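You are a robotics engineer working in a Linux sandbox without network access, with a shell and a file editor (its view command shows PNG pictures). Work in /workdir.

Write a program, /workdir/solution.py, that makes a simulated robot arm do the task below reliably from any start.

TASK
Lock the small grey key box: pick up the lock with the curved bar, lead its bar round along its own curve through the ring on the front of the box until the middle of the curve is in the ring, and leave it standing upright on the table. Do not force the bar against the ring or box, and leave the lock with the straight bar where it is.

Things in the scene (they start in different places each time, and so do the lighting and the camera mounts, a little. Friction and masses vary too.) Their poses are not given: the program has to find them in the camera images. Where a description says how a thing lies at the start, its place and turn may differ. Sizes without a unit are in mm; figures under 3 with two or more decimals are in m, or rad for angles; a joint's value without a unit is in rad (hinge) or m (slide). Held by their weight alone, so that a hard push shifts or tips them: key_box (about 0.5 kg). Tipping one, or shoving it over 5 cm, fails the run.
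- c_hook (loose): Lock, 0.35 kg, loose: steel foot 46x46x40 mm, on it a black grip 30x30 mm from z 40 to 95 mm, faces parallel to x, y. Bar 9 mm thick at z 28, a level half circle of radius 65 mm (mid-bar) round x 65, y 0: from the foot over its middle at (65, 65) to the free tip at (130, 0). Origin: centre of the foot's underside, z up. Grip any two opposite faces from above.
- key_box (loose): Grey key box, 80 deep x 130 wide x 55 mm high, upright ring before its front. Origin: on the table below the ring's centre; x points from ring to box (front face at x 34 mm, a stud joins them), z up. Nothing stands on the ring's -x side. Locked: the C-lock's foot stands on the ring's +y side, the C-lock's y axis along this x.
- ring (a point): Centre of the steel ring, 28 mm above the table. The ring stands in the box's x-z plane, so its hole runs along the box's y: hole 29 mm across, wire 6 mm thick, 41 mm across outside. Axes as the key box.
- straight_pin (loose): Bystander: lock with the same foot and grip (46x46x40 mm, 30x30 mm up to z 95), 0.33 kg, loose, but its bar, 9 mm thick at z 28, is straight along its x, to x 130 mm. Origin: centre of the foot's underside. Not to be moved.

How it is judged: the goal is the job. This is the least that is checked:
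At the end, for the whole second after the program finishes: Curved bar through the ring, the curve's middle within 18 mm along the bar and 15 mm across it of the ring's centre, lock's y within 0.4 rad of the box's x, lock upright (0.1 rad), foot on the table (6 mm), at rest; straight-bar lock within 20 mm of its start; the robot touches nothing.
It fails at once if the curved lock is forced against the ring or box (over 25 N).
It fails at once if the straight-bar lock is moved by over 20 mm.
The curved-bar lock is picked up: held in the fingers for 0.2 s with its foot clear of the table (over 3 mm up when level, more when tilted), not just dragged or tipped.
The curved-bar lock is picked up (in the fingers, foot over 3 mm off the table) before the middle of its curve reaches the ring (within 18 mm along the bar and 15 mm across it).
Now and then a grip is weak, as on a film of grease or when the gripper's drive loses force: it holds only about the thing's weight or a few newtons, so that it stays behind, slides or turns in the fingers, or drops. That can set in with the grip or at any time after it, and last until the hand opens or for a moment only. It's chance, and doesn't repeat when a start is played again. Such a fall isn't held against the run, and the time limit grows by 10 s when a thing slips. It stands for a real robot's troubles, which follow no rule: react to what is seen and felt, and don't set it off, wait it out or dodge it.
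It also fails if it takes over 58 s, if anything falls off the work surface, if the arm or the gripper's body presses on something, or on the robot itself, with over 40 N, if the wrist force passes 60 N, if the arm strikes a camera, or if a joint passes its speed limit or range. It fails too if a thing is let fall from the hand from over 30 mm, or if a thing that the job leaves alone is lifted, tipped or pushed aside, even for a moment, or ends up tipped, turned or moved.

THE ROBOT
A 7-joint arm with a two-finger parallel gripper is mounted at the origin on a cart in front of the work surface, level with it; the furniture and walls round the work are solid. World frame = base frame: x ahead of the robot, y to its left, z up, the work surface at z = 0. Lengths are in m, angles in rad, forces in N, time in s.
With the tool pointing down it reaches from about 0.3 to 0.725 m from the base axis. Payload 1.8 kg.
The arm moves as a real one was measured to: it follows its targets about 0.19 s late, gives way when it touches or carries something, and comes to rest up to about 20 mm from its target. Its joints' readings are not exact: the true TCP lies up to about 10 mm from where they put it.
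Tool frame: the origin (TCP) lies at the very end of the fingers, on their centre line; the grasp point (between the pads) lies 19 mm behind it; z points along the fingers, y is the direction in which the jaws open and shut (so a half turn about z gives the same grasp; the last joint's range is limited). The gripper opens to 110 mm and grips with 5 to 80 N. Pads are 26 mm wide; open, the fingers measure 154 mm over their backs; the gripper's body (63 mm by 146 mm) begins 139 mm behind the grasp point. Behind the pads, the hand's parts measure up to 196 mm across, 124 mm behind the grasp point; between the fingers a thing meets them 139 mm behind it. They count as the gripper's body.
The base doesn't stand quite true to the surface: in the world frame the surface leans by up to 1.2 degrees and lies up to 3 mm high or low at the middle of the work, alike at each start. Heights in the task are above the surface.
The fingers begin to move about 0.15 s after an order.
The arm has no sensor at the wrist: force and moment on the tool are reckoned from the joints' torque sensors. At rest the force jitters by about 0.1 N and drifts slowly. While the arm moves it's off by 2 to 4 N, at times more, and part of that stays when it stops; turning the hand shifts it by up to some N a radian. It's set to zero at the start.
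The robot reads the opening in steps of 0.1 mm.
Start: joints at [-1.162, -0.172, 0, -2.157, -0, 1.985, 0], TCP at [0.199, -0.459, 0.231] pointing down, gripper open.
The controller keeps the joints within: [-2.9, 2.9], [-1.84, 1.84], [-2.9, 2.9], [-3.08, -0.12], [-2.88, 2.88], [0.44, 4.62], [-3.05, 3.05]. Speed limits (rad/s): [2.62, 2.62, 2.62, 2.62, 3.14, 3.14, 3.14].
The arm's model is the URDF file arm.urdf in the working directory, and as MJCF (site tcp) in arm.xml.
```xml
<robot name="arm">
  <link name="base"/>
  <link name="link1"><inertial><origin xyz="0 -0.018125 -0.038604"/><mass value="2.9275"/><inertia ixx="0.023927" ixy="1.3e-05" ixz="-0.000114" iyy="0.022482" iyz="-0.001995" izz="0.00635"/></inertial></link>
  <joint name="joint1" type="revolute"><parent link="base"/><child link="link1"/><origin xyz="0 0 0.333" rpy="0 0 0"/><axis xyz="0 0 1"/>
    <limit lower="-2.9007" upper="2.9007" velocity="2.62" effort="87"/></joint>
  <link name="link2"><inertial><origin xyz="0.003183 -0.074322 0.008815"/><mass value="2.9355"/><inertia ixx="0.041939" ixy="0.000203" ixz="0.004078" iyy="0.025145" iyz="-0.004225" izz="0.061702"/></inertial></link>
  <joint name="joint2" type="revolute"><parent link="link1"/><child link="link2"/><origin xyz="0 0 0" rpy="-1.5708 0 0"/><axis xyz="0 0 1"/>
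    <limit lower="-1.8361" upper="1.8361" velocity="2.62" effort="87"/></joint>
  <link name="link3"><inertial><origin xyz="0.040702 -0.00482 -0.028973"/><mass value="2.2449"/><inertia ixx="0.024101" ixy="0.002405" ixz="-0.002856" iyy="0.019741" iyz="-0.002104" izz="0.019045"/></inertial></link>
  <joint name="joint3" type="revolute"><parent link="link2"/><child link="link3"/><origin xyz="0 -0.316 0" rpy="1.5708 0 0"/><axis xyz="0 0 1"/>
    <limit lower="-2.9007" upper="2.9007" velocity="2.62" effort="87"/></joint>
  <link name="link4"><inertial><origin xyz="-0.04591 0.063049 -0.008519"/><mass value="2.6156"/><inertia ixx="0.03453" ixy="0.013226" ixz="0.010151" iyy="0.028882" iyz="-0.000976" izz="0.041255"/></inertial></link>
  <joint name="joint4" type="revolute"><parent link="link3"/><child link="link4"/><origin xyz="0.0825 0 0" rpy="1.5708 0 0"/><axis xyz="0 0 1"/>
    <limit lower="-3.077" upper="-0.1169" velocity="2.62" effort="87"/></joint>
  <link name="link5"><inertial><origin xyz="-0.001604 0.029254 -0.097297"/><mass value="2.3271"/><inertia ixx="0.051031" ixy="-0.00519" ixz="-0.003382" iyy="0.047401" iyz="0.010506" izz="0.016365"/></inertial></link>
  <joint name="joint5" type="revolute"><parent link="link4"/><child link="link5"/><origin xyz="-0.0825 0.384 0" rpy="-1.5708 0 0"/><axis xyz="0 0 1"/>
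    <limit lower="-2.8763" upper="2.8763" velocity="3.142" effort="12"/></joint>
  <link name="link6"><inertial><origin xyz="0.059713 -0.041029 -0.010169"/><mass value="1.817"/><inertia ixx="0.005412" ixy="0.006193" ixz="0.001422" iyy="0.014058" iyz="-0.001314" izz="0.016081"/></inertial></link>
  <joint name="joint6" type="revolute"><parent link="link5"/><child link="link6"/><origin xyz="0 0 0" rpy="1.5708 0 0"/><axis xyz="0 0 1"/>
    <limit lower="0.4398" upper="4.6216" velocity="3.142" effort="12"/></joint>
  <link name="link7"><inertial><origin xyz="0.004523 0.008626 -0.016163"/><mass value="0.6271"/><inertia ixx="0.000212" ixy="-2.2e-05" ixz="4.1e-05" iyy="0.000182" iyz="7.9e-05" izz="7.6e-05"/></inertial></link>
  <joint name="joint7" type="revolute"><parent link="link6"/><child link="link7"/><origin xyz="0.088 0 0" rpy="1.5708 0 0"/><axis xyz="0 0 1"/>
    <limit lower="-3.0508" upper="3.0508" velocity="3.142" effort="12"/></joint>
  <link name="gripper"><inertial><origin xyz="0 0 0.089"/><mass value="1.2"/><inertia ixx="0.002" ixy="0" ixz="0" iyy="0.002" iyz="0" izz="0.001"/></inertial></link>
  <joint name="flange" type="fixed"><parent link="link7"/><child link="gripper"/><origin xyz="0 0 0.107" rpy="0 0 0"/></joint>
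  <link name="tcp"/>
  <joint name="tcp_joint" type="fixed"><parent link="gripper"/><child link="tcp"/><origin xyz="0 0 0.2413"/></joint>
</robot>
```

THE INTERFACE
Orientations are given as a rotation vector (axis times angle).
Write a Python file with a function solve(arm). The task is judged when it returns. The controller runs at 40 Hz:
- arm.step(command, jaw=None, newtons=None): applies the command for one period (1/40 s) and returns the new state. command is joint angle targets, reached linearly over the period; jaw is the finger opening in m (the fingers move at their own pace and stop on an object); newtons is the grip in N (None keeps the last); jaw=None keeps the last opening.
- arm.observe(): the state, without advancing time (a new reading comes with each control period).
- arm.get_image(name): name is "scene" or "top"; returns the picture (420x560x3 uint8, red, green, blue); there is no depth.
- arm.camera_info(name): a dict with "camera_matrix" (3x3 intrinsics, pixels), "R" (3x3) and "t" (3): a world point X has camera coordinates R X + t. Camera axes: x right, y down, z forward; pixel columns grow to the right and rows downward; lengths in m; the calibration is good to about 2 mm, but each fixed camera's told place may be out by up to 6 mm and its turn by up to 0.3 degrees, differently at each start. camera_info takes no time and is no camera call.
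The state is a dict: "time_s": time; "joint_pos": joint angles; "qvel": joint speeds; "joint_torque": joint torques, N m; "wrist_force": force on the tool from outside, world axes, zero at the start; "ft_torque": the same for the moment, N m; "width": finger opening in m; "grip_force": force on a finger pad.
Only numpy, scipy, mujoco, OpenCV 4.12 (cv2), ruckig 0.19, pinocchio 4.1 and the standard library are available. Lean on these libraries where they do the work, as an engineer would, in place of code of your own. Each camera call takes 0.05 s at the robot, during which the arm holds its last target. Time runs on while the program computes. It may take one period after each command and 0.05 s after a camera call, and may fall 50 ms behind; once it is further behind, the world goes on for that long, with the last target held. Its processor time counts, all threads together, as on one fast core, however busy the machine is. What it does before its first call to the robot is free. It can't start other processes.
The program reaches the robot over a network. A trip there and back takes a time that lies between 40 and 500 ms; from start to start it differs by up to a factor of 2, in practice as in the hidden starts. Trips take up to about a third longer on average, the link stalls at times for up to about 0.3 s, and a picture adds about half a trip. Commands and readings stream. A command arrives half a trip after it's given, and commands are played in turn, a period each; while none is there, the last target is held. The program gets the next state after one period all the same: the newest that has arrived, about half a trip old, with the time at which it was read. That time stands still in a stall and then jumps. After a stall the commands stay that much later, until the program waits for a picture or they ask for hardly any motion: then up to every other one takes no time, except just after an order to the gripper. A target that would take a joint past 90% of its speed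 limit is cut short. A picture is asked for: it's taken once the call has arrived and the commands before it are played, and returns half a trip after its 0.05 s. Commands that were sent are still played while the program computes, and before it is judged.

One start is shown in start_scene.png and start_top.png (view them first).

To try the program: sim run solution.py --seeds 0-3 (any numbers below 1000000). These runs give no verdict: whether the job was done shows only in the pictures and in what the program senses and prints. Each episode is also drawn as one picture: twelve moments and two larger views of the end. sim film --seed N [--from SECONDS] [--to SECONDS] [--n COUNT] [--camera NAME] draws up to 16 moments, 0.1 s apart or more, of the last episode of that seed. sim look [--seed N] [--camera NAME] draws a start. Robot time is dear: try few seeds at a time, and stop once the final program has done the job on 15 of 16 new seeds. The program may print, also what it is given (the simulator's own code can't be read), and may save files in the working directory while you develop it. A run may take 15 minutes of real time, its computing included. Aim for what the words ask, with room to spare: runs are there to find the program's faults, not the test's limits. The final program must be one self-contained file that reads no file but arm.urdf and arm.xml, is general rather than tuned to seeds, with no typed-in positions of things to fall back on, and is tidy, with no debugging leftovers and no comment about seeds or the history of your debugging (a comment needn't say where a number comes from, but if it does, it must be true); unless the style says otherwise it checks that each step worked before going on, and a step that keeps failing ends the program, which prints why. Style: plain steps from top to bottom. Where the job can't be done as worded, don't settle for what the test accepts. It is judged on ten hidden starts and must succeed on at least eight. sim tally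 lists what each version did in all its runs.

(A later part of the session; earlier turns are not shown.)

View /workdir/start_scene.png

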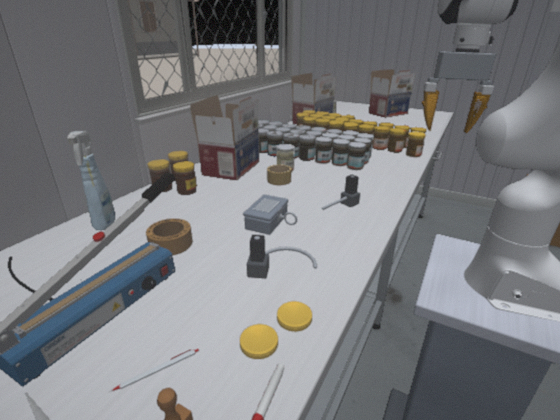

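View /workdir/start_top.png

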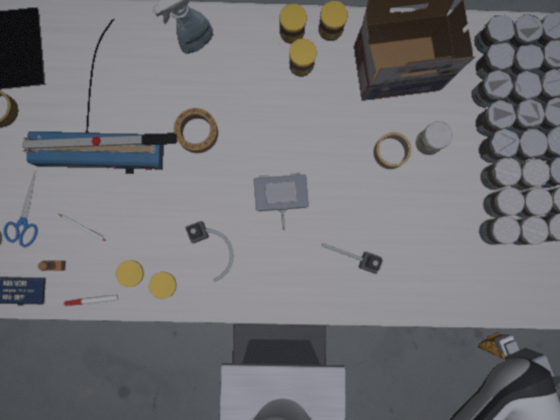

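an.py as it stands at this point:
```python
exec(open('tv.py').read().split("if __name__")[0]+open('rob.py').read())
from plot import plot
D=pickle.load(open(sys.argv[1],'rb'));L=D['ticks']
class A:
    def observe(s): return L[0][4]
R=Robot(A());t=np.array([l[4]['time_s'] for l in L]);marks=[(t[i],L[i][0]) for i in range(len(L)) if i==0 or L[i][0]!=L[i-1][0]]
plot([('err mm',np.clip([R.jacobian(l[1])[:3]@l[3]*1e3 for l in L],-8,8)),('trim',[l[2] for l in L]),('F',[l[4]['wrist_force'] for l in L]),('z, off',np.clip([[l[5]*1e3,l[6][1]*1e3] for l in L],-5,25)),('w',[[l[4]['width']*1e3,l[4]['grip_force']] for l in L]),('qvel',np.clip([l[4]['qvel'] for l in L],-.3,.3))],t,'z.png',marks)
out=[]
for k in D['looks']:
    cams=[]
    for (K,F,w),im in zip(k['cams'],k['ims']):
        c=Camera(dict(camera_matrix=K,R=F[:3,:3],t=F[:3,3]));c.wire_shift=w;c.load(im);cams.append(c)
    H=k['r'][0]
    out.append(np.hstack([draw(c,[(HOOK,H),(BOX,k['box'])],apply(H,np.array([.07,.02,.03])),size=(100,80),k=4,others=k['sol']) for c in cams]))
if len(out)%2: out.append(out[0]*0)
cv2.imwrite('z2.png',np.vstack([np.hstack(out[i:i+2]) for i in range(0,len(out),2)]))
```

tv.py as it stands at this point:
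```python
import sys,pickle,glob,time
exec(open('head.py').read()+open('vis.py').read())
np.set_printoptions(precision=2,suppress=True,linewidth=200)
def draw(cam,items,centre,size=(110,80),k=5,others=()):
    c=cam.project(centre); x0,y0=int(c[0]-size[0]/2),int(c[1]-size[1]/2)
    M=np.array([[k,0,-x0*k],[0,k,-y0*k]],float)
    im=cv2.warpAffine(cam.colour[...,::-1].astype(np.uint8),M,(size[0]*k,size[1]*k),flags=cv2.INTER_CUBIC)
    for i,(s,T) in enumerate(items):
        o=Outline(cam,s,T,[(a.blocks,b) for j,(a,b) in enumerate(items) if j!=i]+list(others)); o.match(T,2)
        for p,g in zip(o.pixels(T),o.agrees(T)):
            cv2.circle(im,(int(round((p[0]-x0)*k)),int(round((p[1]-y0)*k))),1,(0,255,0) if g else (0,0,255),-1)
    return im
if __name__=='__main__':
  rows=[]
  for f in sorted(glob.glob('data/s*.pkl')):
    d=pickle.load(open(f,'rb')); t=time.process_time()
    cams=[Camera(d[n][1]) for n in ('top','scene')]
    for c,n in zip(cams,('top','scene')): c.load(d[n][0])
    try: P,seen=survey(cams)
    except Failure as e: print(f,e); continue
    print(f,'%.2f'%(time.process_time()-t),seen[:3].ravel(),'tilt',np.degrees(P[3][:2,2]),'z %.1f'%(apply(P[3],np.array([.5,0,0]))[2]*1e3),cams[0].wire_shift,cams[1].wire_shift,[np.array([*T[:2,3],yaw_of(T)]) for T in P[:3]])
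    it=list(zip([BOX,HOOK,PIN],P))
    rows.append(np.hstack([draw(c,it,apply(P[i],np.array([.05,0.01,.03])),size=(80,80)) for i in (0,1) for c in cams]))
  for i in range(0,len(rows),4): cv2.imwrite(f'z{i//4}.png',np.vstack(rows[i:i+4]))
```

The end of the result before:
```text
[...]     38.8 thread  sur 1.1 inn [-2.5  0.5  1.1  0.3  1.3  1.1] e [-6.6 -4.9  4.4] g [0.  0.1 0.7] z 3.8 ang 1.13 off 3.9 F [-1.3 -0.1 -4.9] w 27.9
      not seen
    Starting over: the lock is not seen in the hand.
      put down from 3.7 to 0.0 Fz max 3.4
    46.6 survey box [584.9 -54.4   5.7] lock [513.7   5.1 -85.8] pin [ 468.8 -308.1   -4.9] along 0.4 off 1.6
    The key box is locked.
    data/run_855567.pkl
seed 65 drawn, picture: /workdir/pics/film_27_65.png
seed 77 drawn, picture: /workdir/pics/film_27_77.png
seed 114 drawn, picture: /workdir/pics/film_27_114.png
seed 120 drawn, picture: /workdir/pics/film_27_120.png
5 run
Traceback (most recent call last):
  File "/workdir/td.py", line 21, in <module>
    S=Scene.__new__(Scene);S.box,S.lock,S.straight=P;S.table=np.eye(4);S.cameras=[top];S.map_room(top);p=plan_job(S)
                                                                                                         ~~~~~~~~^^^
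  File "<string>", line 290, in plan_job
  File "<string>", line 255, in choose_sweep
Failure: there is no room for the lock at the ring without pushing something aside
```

```bash
cd /workdir; sim film --seed 65 --from 3 --to 11 --n 16; python an.py data/run_764549.pkl; cp z2.png z3.png; python an.py data/run_855567.pkl; cp z2.png z4.png; python an.py data/run_279563.pkl; ls -t pics | head -1
```

View /workdir/z.png

View /workdir/z3.png

View /workdir/z4.png

```text
picture: /workdir/pics/part_0_65.png
part_0_65.png
```

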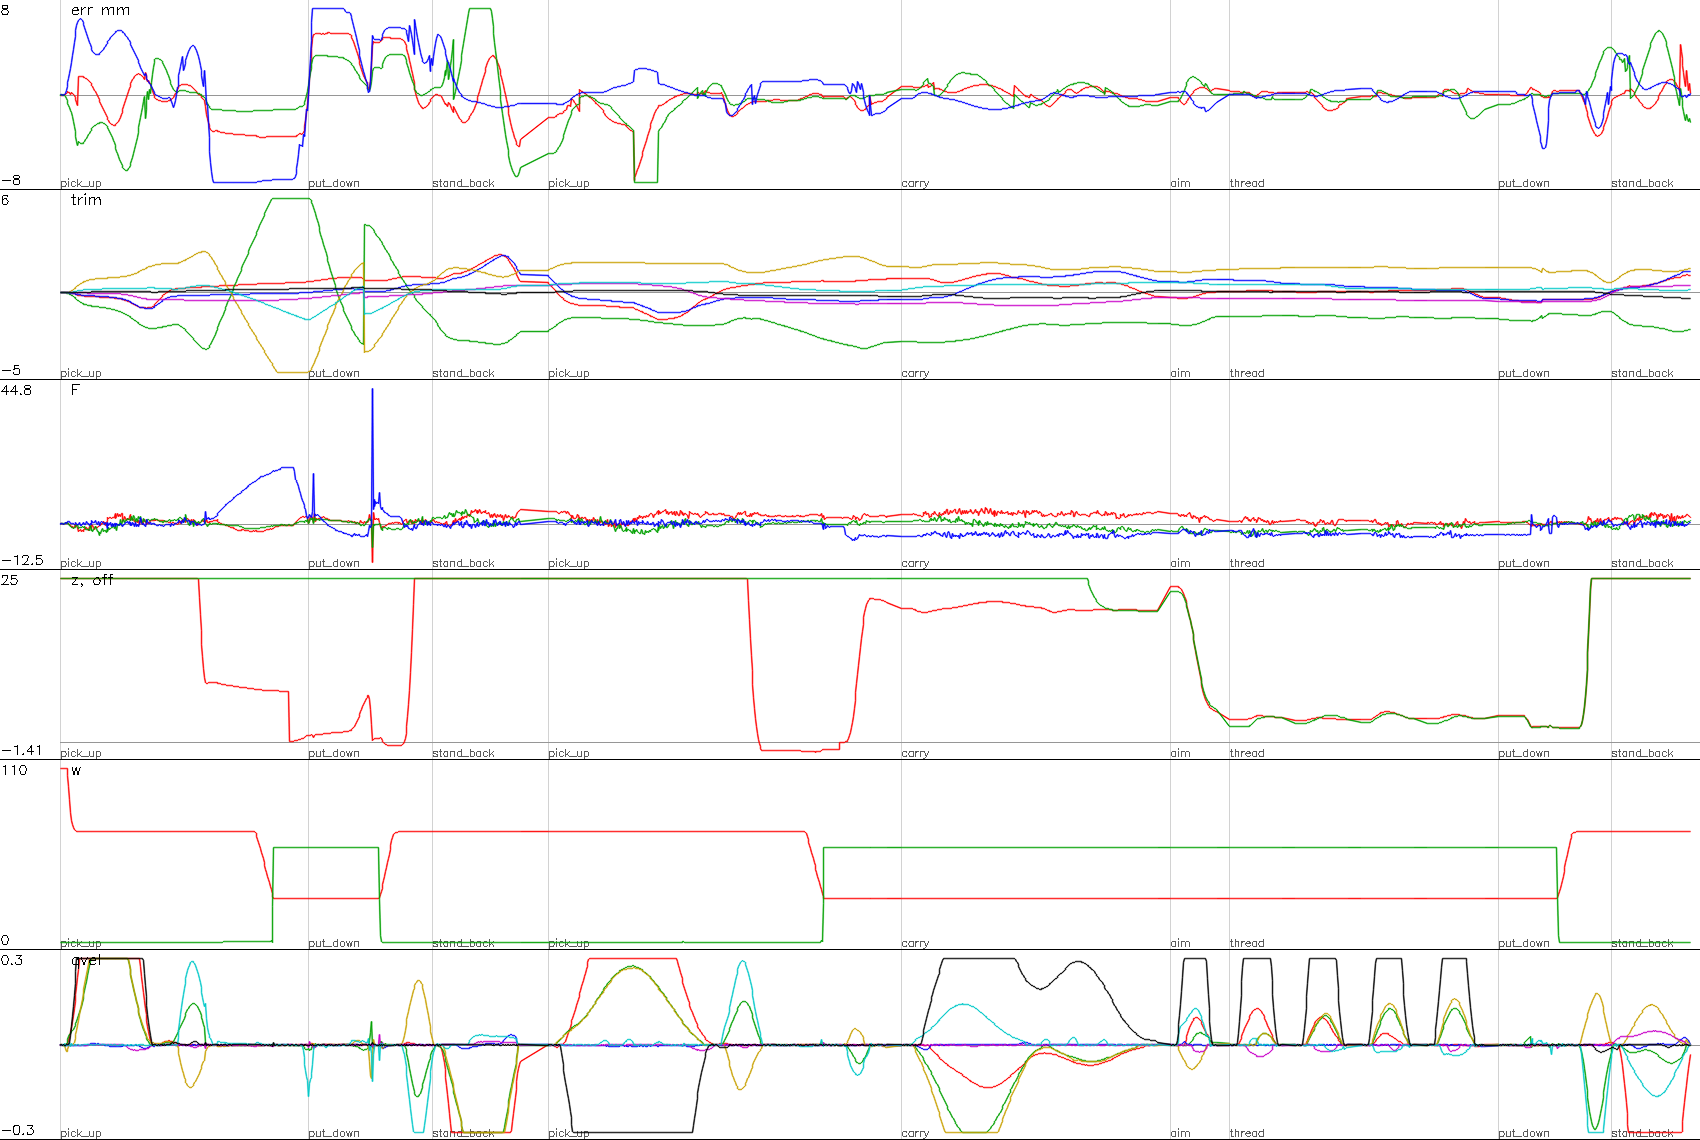

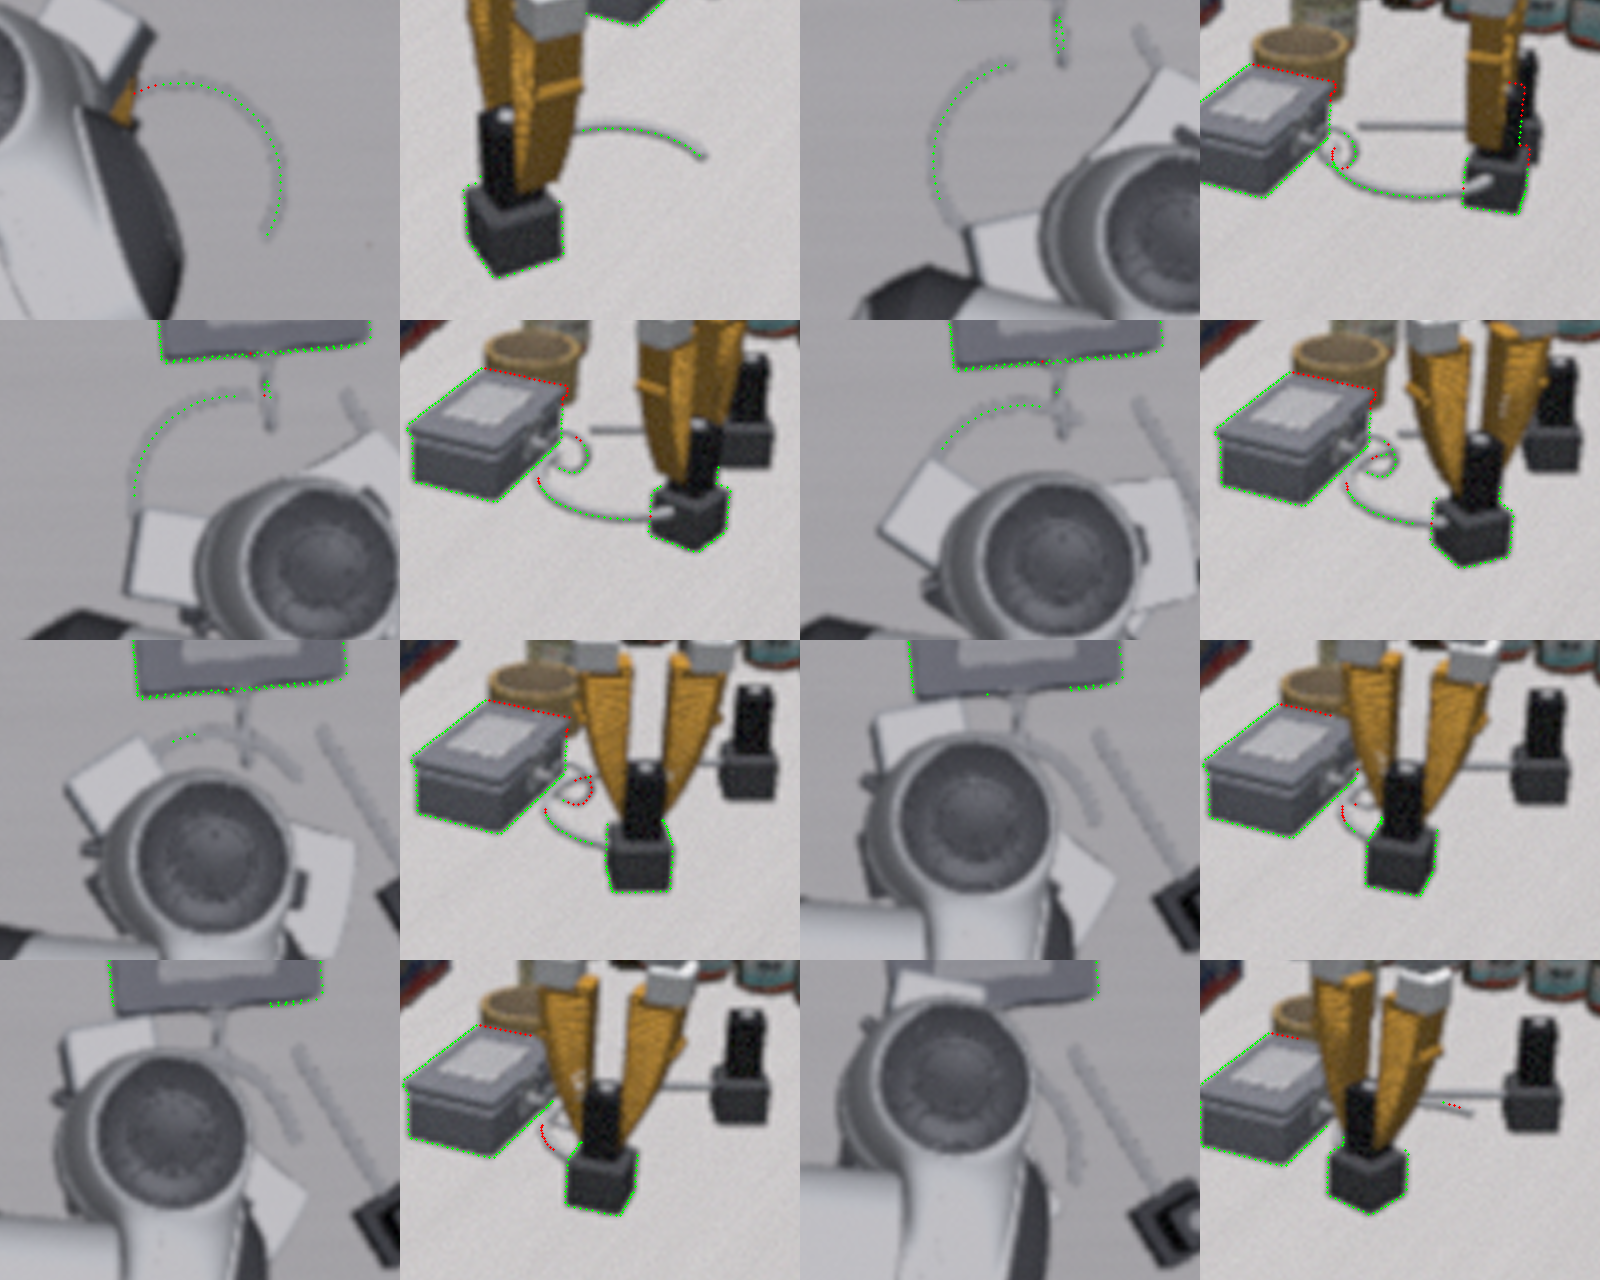

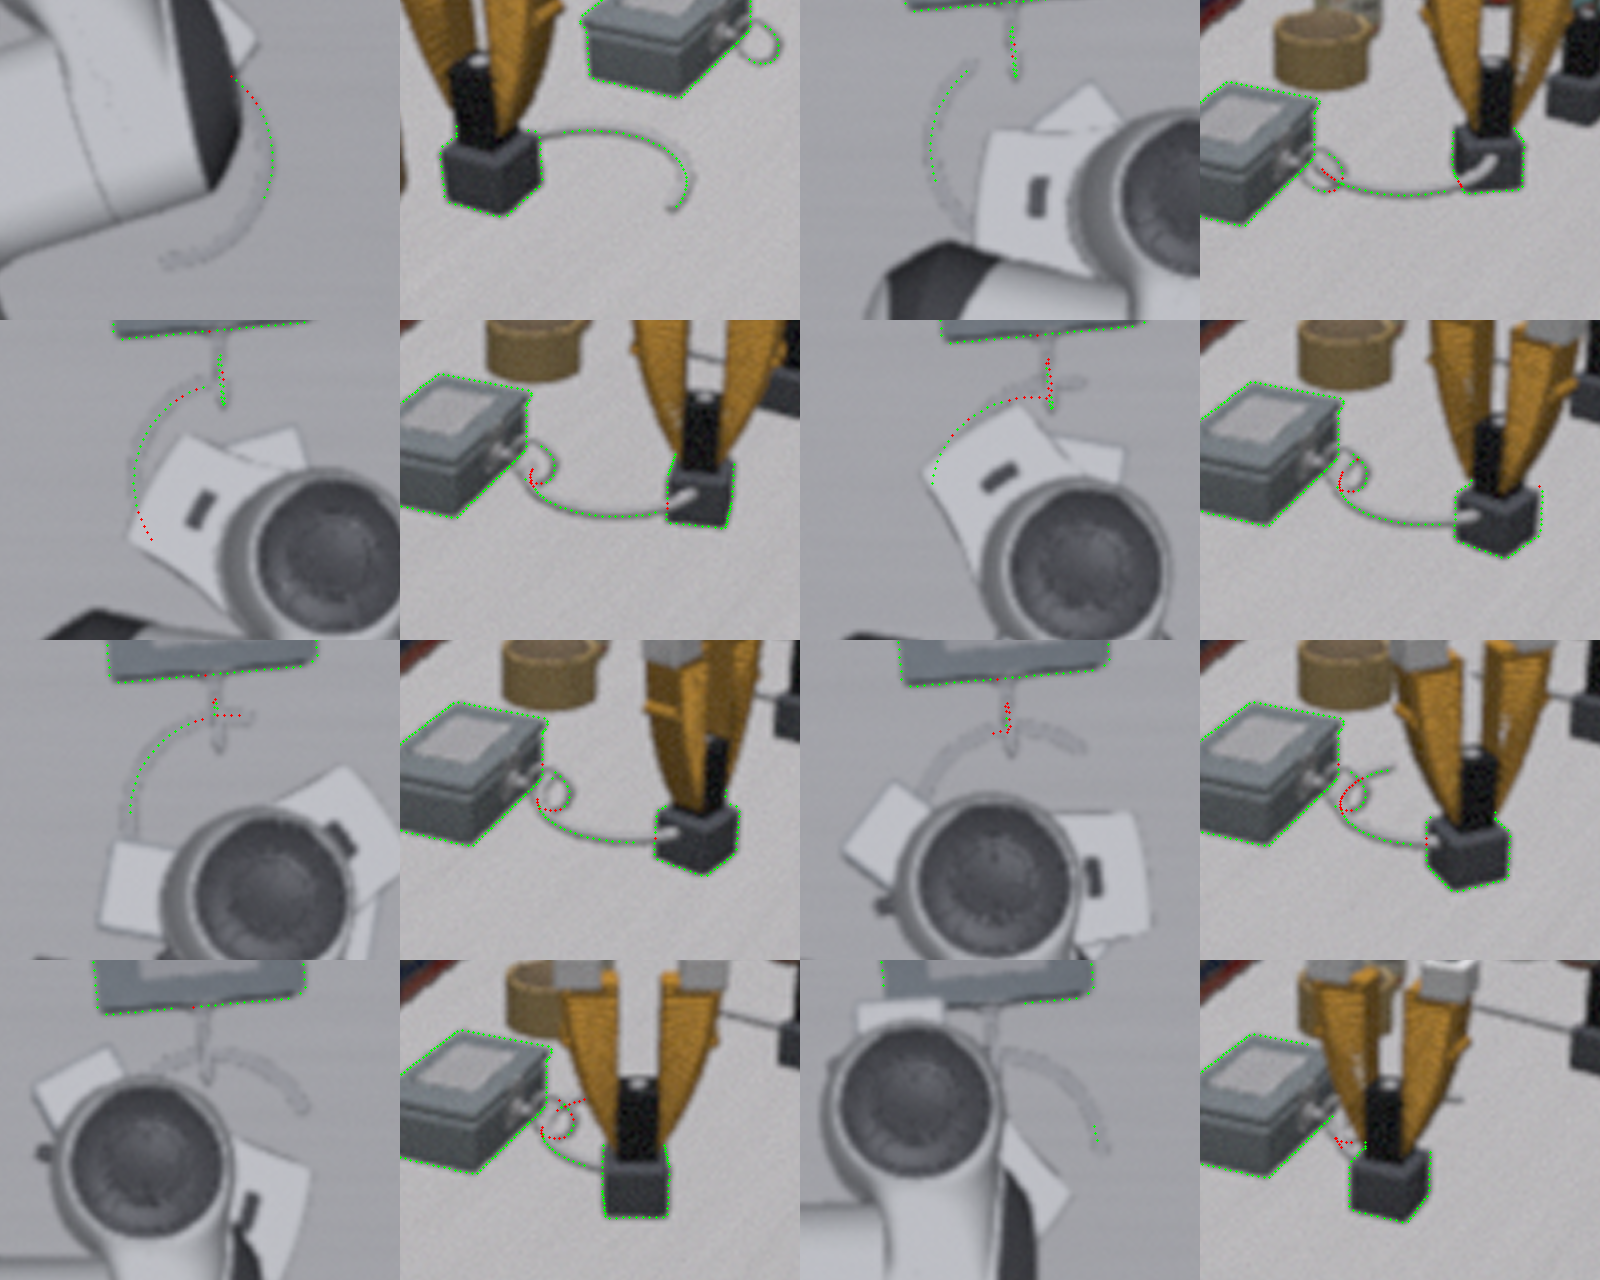

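```bash
cd /workdir; cat > occ.py <<'E'
exec(open('tv.py').read().split("if __name__")[0]+open('rob.py').read())
out=[]
for f,idx in (('764549',(0,2,4,7)),('855567',(0,2,3,7)),('012429',(0,2,4,6)),('149468',(0,2,4,6))):
  D=pickle.load(open(f'data/run_{f}.pkl','rb'))
  for i in idx:
    k=D['looks'][i];K,F,w=k['cams'][0];c=Camera(dict(camera_matrix=K,R=F[:3,:3],t=F[:3,3]));im=cv2.resize(k['ims'][0][...,::-1],None,fx=2.5,fy=2.5)
    for B,(_,T) in zip((HAND_BLOCKS,FOREARM_BLOCKS),k['sol']):
      for lo,hi in B:
        P=np.where(np.indices((2,2,2)).reshape(3,-1).T,hi,lo);cv2.polylines(im,[cv2.convexHull(np.int32(c.project(apply(T,P))*2.5))],True,(0,200,0) if B is HAND_BLOCKS else (0,0,255),1)
    x,y=np.int32(c.project(k['sol'][0][1][:3,3])*2.5);im=cv2.copyMakeBorder(im,300,300,300,300,0);out.append(im[y+300-170:y+300+230,x+300-220:x+300+220])
cv2.imwrite('z.png',np.vstack([np.hstack(out[i:i+4]) for i in range(0,16,4)]))
E
python occ.py
```

View /workdir/z.png

View /workdir/pics/part_0_65.png

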